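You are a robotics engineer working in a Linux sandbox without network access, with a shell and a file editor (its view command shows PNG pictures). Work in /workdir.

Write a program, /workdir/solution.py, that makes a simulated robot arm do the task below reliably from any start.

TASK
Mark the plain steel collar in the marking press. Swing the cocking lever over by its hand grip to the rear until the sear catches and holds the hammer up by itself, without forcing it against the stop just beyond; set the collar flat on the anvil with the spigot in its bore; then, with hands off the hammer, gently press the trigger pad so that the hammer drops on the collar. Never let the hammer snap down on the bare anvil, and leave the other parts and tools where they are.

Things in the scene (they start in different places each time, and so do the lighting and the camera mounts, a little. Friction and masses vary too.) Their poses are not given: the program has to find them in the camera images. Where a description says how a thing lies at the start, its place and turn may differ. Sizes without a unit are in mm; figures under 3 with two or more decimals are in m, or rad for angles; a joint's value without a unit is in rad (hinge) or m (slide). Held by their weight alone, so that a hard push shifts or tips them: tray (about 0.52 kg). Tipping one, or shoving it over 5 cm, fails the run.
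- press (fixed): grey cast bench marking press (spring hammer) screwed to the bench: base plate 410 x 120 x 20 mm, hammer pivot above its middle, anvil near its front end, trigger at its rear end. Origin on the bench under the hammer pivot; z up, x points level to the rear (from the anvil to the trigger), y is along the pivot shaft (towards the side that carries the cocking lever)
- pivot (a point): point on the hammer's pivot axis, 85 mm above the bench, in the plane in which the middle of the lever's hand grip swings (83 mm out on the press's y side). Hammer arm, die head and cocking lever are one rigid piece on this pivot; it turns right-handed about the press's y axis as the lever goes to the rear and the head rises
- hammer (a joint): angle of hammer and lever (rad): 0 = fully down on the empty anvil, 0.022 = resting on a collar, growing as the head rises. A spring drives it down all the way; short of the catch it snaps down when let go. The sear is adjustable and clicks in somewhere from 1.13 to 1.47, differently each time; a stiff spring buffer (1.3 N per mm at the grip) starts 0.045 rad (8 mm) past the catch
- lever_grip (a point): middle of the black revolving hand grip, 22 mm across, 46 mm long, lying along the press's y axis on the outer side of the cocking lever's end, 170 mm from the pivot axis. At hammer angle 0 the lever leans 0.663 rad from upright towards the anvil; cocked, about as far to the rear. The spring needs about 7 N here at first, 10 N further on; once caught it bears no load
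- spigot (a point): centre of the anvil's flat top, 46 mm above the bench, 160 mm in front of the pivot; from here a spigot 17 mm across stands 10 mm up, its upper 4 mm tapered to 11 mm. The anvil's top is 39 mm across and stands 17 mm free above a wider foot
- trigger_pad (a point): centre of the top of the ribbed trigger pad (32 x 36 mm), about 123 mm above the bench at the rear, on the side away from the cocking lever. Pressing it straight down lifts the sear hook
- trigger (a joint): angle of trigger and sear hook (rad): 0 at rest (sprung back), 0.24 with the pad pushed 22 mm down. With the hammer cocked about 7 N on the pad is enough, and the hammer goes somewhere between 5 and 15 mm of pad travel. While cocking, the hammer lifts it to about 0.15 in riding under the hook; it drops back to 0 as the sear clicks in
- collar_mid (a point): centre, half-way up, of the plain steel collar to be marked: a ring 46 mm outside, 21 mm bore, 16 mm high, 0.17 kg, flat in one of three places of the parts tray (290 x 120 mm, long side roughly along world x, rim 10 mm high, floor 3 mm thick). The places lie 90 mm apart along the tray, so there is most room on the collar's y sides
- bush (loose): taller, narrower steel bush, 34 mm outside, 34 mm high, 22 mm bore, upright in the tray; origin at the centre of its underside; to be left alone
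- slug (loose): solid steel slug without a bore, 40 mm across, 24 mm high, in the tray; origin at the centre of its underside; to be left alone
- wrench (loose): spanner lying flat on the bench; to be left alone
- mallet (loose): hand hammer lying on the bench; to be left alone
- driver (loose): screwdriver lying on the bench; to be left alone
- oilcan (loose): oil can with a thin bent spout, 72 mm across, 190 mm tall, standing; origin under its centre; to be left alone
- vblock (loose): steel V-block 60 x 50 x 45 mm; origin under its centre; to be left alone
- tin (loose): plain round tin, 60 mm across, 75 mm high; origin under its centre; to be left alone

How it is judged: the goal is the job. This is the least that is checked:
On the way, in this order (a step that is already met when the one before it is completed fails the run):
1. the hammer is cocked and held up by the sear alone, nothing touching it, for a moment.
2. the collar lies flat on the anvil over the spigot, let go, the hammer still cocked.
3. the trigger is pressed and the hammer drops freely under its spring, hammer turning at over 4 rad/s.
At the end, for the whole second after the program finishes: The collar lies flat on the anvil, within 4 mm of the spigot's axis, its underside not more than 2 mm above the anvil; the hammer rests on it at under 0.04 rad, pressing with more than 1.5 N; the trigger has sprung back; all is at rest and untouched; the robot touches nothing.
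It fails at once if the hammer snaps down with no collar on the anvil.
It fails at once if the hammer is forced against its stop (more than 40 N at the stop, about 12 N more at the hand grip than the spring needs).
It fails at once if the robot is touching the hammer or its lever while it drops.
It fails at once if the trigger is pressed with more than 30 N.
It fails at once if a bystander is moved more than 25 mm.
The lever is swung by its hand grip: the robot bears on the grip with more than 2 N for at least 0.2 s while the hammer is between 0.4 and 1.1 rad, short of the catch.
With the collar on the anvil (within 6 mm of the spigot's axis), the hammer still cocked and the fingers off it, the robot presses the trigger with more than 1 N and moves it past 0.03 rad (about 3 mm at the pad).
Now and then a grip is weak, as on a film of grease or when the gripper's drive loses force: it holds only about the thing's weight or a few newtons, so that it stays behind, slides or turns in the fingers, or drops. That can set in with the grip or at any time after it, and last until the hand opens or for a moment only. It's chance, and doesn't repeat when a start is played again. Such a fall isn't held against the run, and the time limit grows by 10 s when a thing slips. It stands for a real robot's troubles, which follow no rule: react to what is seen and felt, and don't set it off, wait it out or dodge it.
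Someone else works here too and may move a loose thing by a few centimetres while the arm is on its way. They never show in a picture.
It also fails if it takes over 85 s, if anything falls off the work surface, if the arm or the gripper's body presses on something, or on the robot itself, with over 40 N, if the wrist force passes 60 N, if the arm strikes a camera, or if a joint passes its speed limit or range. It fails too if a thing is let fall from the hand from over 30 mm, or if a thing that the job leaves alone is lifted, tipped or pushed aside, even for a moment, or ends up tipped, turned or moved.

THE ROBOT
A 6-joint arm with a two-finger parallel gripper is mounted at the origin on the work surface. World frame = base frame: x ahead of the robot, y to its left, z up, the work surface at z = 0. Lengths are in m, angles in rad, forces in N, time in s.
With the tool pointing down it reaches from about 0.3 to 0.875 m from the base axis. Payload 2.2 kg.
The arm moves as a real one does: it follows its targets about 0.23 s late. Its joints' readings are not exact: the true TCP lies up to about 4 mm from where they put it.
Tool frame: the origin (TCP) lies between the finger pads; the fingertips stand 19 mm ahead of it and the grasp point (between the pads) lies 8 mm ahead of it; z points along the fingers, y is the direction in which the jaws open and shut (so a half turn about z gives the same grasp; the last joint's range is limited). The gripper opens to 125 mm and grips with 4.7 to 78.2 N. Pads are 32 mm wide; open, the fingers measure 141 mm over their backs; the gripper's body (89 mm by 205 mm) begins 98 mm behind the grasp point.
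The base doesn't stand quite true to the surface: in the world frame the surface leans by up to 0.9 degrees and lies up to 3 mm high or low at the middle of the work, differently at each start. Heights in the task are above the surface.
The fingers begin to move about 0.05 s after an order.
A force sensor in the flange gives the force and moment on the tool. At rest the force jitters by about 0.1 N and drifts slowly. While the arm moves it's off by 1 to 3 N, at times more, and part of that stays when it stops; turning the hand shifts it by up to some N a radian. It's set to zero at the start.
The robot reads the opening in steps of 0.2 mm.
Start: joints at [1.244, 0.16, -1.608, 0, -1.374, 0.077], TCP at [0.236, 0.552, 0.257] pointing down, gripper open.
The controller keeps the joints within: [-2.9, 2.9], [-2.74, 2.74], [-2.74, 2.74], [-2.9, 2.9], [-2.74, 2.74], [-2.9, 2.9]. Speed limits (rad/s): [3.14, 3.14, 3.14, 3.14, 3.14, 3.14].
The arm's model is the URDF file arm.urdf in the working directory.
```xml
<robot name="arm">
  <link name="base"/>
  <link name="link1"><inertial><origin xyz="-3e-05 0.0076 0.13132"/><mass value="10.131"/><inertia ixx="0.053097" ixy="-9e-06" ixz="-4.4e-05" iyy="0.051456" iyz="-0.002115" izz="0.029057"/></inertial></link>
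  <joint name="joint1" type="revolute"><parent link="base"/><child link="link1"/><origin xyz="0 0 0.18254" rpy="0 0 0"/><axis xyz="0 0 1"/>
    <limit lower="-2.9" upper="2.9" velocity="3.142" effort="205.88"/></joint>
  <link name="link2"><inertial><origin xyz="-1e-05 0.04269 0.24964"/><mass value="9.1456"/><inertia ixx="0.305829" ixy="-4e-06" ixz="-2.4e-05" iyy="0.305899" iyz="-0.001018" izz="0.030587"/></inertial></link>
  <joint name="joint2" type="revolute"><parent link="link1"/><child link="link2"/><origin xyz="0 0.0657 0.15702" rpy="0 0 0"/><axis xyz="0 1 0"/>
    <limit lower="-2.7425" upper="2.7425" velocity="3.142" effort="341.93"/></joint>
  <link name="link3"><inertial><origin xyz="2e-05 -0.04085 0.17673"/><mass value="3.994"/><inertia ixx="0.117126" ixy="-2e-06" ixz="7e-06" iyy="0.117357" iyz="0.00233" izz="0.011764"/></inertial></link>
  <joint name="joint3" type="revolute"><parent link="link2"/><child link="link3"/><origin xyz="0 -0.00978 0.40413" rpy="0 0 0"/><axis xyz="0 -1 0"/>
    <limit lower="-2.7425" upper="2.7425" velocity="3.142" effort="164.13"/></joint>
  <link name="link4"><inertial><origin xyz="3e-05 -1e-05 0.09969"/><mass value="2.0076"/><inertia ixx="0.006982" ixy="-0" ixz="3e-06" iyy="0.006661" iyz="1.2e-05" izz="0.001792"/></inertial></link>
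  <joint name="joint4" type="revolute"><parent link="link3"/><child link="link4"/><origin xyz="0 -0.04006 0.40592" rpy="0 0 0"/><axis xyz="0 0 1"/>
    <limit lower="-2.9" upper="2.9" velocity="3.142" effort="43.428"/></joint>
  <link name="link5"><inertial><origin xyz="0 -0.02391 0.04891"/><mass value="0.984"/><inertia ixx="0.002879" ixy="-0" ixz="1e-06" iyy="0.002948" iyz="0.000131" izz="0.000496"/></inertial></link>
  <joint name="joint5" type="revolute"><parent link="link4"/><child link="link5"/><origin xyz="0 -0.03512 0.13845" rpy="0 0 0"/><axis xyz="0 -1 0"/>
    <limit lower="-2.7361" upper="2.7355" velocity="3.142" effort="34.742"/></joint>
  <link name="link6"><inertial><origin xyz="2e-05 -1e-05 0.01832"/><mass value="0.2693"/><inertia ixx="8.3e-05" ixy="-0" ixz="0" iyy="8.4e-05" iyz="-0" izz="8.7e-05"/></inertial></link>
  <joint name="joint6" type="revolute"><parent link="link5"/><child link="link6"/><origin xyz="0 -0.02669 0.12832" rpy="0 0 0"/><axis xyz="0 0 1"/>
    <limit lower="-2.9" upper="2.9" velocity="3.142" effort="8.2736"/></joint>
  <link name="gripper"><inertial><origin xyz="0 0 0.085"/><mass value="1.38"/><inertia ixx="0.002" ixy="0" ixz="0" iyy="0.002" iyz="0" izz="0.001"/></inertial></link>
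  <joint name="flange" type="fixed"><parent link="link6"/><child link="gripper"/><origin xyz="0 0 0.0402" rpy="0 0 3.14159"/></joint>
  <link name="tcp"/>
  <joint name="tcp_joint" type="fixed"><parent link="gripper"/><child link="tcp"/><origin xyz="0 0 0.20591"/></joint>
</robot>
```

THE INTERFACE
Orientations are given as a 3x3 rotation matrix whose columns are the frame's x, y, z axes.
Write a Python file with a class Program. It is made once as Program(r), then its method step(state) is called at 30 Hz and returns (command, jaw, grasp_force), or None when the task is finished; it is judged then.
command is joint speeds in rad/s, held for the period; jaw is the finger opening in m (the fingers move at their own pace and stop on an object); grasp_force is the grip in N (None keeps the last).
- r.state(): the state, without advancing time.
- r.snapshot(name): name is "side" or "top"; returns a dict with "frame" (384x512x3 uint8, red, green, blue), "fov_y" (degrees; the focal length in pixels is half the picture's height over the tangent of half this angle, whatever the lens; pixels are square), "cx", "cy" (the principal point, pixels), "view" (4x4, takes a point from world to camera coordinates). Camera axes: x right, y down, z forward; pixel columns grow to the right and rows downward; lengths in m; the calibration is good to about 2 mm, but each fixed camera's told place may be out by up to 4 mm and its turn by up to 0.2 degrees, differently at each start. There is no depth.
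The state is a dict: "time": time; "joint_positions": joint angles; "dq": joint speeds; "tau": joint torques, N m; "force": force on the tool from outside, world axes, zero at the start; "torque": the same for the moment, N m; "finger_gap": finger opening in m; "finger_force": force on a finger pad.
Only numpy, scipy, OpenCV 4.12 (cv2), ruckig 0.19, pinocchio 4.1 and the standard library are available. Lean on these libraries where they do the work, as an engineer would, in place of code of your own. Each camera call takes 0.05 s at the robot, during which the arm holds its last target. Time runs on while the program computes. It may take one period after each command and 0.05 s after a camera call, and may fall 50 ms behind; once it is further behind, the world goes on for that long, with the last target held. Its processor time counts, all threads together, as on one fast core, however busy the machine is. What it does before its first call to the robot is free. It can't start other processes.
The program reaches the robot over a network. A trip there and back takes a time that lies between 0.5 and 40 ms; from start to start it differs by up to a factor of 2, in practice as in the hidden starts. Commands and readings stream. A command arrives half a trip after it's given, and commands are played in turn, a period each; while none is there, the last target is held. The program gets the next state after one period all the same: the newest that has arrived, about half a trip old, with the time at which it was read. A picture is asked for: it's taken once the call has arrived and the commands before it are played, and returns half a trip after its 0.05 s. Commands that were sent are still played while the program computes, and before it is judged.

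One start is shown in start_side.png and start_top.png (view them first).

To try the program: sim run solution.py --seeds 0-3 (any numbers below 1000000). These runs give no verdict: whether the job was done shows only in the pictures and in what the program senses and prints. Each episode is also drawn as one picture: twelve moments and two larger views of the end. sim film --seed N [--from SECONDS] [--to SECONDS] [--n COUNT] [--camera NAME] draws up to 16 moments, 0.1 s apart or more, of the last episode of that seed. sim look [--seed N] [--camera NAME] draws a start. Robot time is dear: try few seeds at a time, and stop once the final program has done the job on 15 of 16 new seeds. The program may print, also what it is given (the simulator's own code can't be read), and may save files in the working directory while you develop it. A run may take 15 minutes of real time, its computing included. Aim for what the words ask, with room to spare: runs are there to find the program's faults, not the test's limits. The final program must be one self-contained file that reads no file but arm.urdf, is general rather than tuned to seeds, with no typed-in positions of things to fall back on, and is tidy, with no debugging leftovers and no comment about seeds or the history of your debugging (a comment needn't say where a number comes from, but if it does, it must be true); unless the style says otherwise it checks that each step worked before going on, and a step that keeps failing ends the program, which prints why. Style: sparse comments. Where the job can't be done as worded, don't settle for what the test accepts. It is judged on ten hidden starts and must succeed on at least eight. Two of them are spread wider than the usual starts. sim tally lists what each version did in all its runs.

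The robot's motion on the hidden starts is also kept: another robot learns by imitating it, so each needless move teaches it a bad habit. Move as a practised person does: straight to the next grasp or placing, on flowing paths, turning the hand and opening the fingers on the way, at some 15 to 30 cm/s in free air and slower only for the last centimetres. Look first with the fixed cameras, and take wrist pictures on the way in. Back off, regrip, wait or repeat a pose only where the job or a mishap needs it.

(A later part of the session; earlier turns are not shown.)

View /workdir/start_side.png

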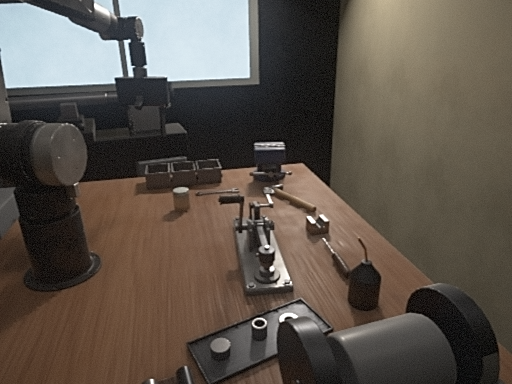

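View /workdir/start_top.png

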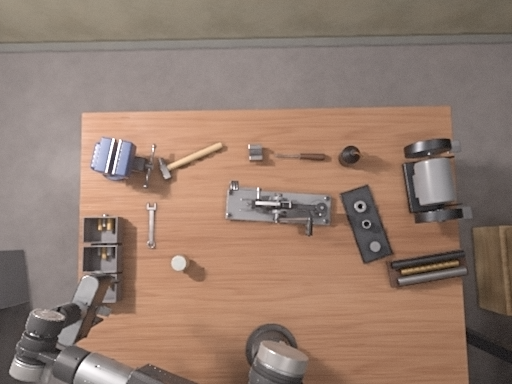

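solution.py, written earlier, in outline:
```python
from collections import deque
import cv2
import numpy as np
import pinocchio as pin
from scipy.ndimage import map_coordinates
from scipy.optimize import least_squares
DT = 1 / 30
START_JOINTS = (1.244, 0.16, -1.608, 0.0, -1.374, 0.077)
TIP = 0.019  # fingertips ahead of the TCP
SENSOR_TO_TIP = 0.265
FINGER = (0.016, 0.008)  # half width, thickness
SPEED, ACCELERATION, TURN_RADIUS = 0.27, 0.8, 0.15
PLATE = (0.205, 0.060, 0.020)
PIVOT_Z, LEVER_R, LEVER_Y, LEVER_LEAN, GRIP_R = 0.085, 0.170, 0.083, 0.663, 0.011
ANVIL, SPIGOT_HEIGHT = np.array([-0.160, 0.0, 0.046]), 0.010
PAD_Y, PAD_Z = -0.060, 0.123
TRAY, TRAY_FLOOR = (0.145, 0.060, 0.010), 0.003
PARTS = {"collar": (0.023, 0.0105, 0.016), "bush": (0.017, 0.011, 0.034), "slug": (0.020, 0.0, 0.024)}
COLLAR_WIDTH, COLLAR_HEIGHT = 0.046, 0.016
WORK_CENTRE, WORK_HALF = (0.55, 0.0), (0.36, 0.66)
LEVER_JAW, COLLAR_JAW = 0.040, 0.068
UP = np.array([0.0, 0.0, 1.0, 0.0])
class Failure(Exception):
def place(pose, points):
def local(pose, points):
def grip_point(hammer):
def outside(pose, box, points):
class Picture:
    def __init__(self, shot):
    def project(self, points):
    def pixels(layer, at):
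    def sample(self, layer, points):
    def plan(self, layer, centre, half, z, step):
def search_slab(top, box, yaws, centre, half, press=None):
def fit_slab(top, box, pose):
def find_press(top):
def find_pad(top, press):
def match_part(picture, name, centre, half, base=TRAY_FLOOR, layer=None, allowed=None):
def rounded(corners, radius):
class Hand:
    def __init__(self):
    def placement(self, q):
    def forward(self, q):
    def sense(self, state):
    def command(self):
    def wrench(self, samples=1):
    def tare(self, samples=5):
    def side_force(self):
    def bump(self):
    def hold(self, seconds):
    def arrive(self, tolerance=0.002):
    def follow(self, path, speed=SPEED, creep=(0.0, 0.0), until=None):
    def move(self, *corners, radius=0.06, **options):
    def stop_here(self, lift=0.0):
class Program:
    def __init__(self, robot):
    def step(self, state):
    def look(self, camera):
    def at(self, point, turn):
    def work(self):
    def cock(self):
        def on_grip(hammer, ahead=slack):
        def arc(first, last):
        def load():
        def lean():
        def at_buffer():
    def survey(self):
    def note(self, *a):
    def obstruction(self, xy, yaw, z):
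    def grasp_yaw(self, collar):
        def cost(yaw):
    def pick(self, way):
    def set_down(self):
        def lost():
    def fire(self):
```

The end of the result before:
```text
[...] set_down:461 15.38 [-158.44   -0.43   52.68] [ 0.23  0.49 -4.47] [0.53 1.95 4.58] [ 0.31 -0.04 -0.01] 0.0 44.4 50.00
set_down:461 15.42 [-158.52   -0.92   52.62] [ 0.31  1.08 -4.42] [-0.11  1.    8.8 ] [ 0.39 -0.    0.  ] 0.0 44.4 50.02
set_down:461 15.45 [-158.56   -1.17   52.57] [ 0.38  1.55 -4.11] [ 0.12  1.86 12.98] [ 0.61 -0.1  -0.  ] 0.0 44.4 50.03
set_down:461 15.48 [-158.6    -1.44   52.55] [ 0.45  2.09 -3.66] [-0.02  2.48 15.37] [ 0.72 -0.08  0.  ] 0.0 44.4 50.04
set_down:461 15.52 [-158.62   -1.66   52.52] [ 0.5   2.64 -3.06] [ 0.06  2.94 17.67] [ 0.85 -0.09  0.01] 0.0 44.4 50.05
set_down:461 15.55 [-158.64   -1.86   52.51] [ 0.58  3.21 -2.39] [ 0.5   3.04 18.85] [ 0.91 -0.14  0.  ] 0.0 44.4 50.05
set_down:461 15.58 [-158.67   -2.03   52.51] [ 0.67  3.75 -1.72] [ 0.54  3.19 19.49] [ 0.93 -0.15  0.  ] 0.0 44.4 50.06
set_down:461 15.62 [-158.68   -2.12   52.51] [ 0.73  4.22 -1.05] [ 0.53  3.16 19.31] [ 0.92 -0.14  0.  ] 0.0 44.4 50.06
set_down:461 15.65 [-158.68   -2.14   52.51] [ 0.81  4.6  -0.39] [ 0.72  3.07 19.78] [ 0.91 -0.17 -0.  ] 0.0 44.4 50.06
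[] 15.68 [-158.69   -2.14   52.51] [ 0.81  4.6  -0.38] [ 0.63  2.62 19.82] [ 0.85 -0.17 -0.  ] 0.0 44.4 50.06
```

```bash
cd /workdir; cat > dev/sh.py <<'E'
import pickle,sys; sys.path.insert(0,'.')
from solution import *
rows=[]
for f in sys.argv[1:]:
    d=pickle.load(open(f,'rb'));p=d['press'];r=[]
    for n,s,st in d['shots']:
        P=Picture(s);c=P.project(place(p,[-.16,0,.06])); k=8
        if n=='top' and len(r)==0: pass
        im=cv2.getRectSubPix(s['frame'],(40,60),(float(round(c[0]))+.5,float(round(c[1]))+.5))
        im=cv2.resize(im,None,fx=k,fy=k,interpolation=cv2.INTER_CUBIC); cv2.putText(im,'%s %.1f'%(n,st['time']),(5,20),0,.7,(255,255,0),2);r.append(im)
    r=r[:7]+[r[0]*0]*(7-len(r));rows.append(np.hstack(r))
cv2.imwrite('dev/t.png',np.vstack(rows)[...,::-1])
E
python3 dev/sh.py data/r_65211.pkl data/r_84163.pkl data/r_30283.pkl
```

View /workdir/dev/t.png

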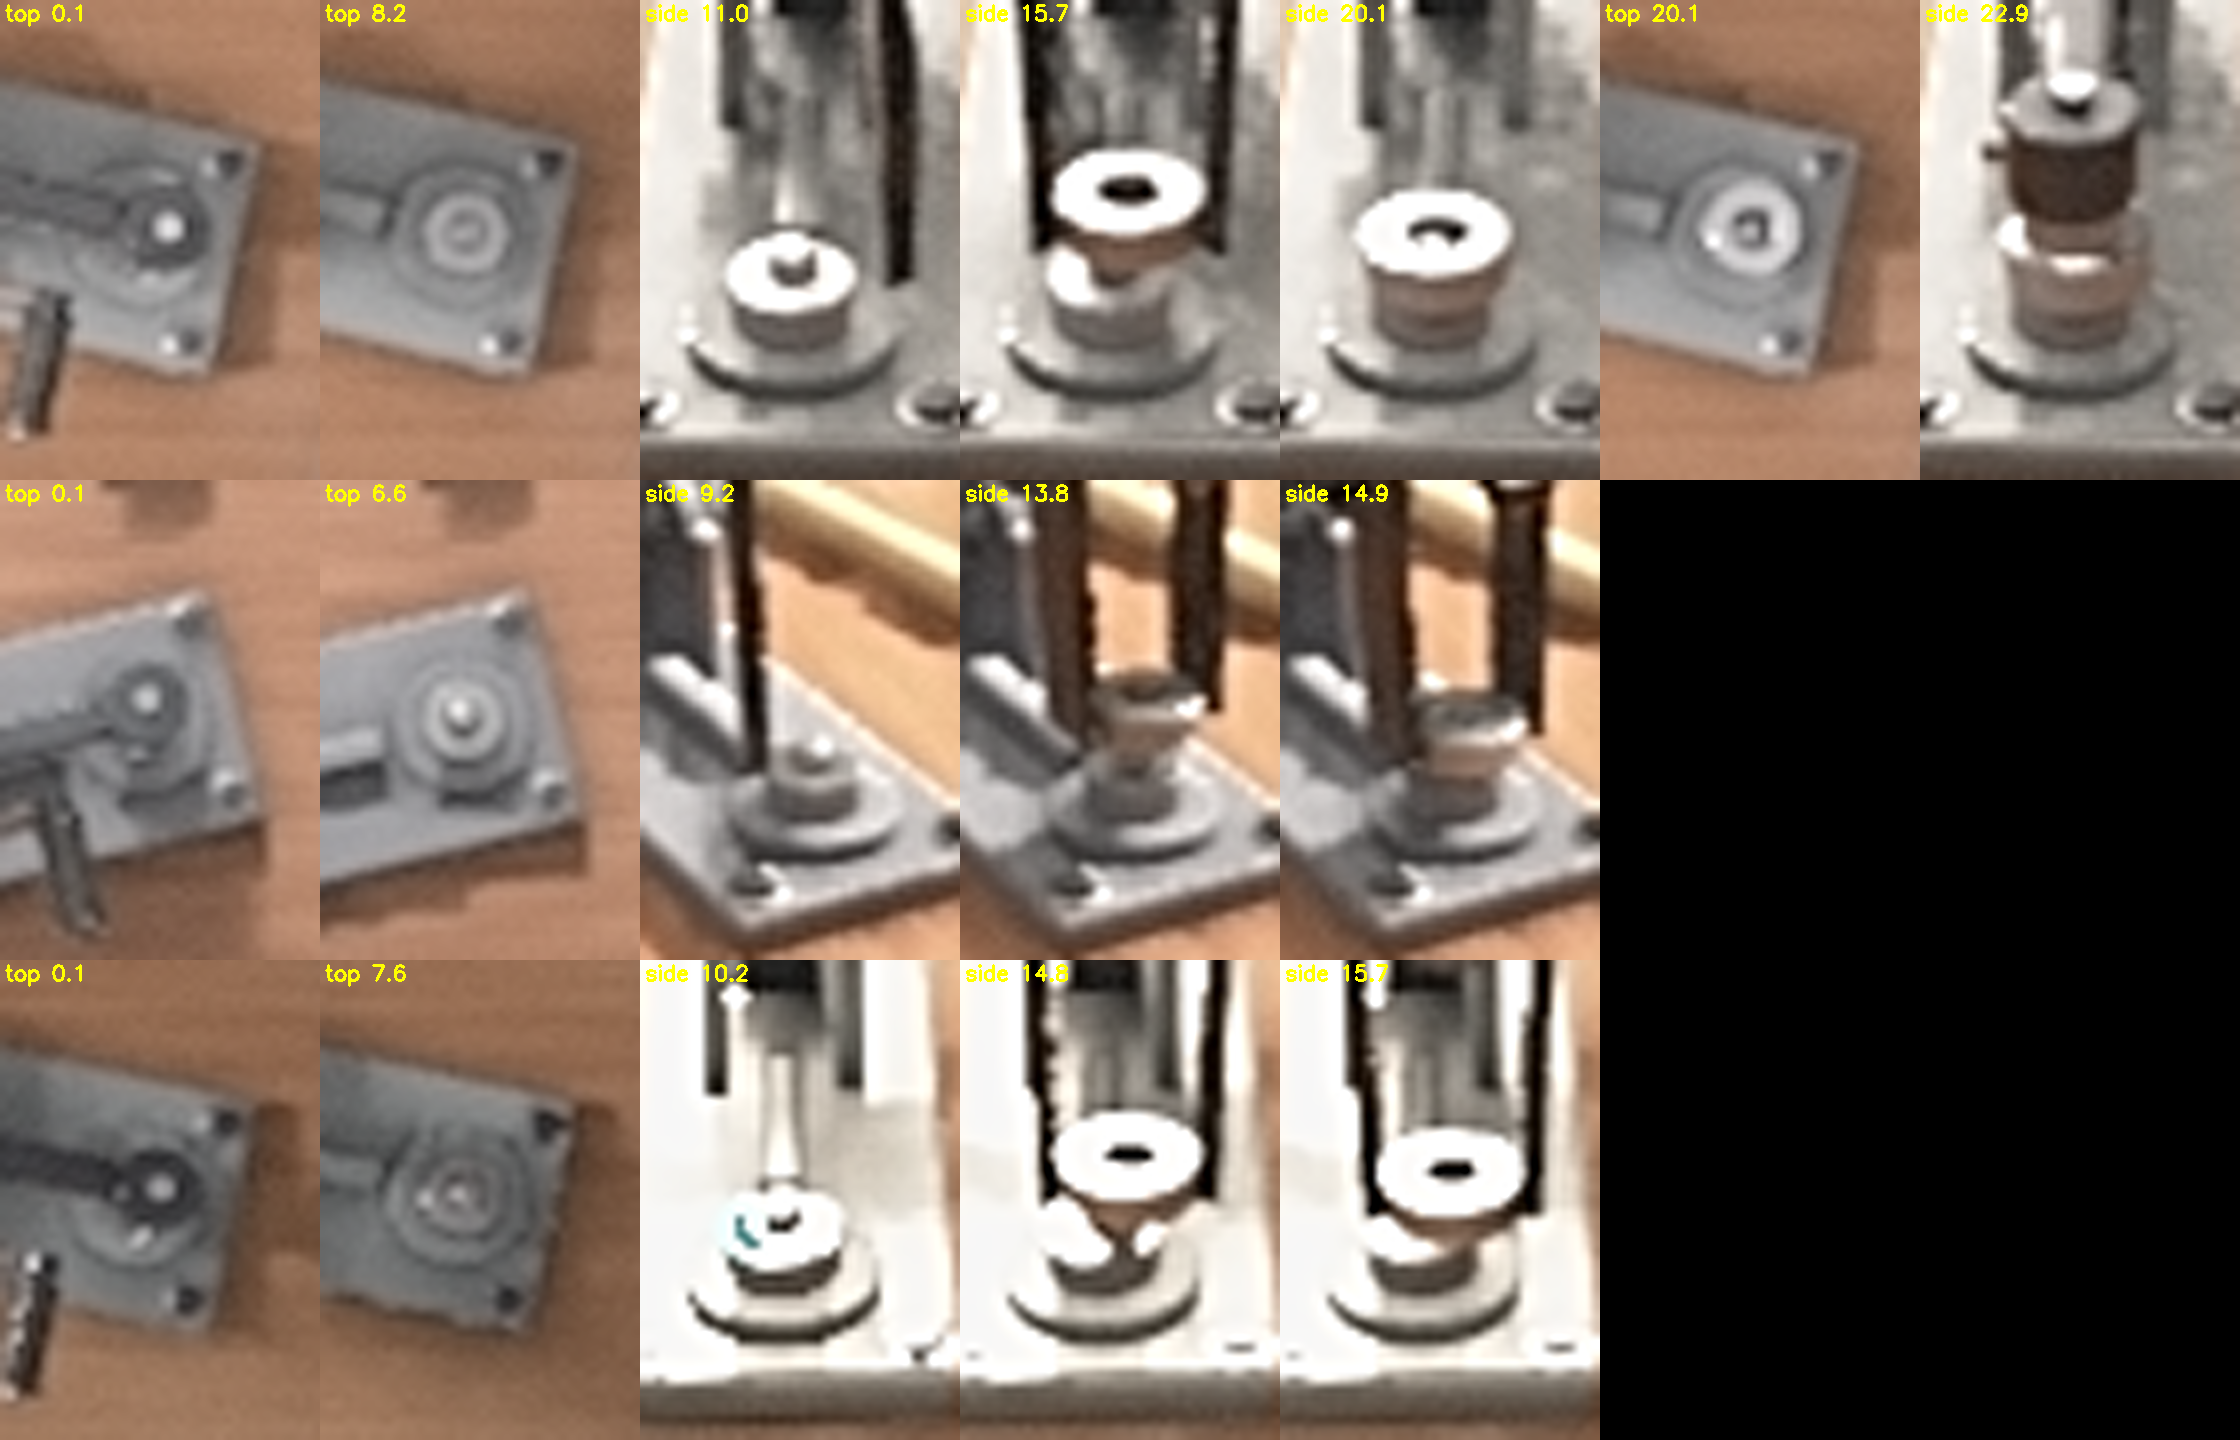

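```bash
cd /workdir; cat > dev/an.py <<'E'
import pickle,sys; sys.path.insert(0,'.')
from solution import *
from scipy.optimize import minimize
np.set_printoptions(precision=2,suppress=True)
rows=[]
def sym(P,c,rs,z):
    a=np.arange(0,2*np.pi,np.pi/24)
    pts=np.stack([c[0]+rs[:,None]*np.cos(a),c[1]+rs[:,None]*np.sin(a),np.full((len(rs),len(a)),z)],-1)
    return P.sample(P.light,pts)
for f in sys.argv[1:]:
    d=pickle.load(open(f,'rb'));p=d['press'];r=[]
    c0=place(p,ANVIL)[:2]
    P=Picture(d['shots'][1][1]);P0=Picture(d['shots'][0][1])
    print(f,'refit',(fit_slab(P,PLATE,p)[0]-p)*1e3)
    for name,Q,rs,z in (('anvil',P,np.arange(.002,.024,.001),.047),('foot',P,np.arange(.03,.043,.001),.027),('bolt',P0,np.arange(.001,.012,.001),.117)):
        g=lambda x:-np.sum(np.diff(sym(Q,c0+x*1e-3,rs,z).mean(1))**2)
        x=min(([i,j] for i in np.arange(-6,6,.5) for j in np.arange(-6,6,.5)),key=lambda x:g(np.array(x)))
        print(name,local((0,0,p[2]),np.array(x)))
    for Q,z in((P,.046),(P0,.117)):
        g=np.stack(np.meshgrid(np.arange(-.22,-.1,.00025),np.arange(-.07,.07,.00025),[z]),-1)[:,:,0]
        im=cv2.cvtColor(np.clip(Q.sample(Q.light,place(p,g))*2-120,0,255).astype(np.uint8),cv2.COLOR_GRAY2BGR);cv2.circle(im,(240,280),78,(0,0,255));cv2.circle(im,(240,280),2,(0,0,255));r.append(im)
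    rows.append(np.vstack(r))
cv2.imwrite('dev/t.png',np.hstack(rows))
E
python3 dev/an.py data/r_65211.pkl data/r_84163.pkl data/r_30283.pkl
```

View /workdir/dev/t.png

```text
data/r_65211.pkl refit [0.19 0.08 2.08]
anvil [ 4.73 -0.35]
foot [ 5.34 -0.72]
bolt [3.52 0.37]
data/r_84163.pkl refit [-0.96  1.4  -3.77]
anvil [ 4.92 -3.17]
foot [5.7  0.24]
bolt [ 4.01 -0.4 ]
data/r_30283.pkl refit [ 0.11 -0.06  0.56]
anvil [5.59 0.15]
foot [5.49 0.64]
bolt [3.43 0.72]
```

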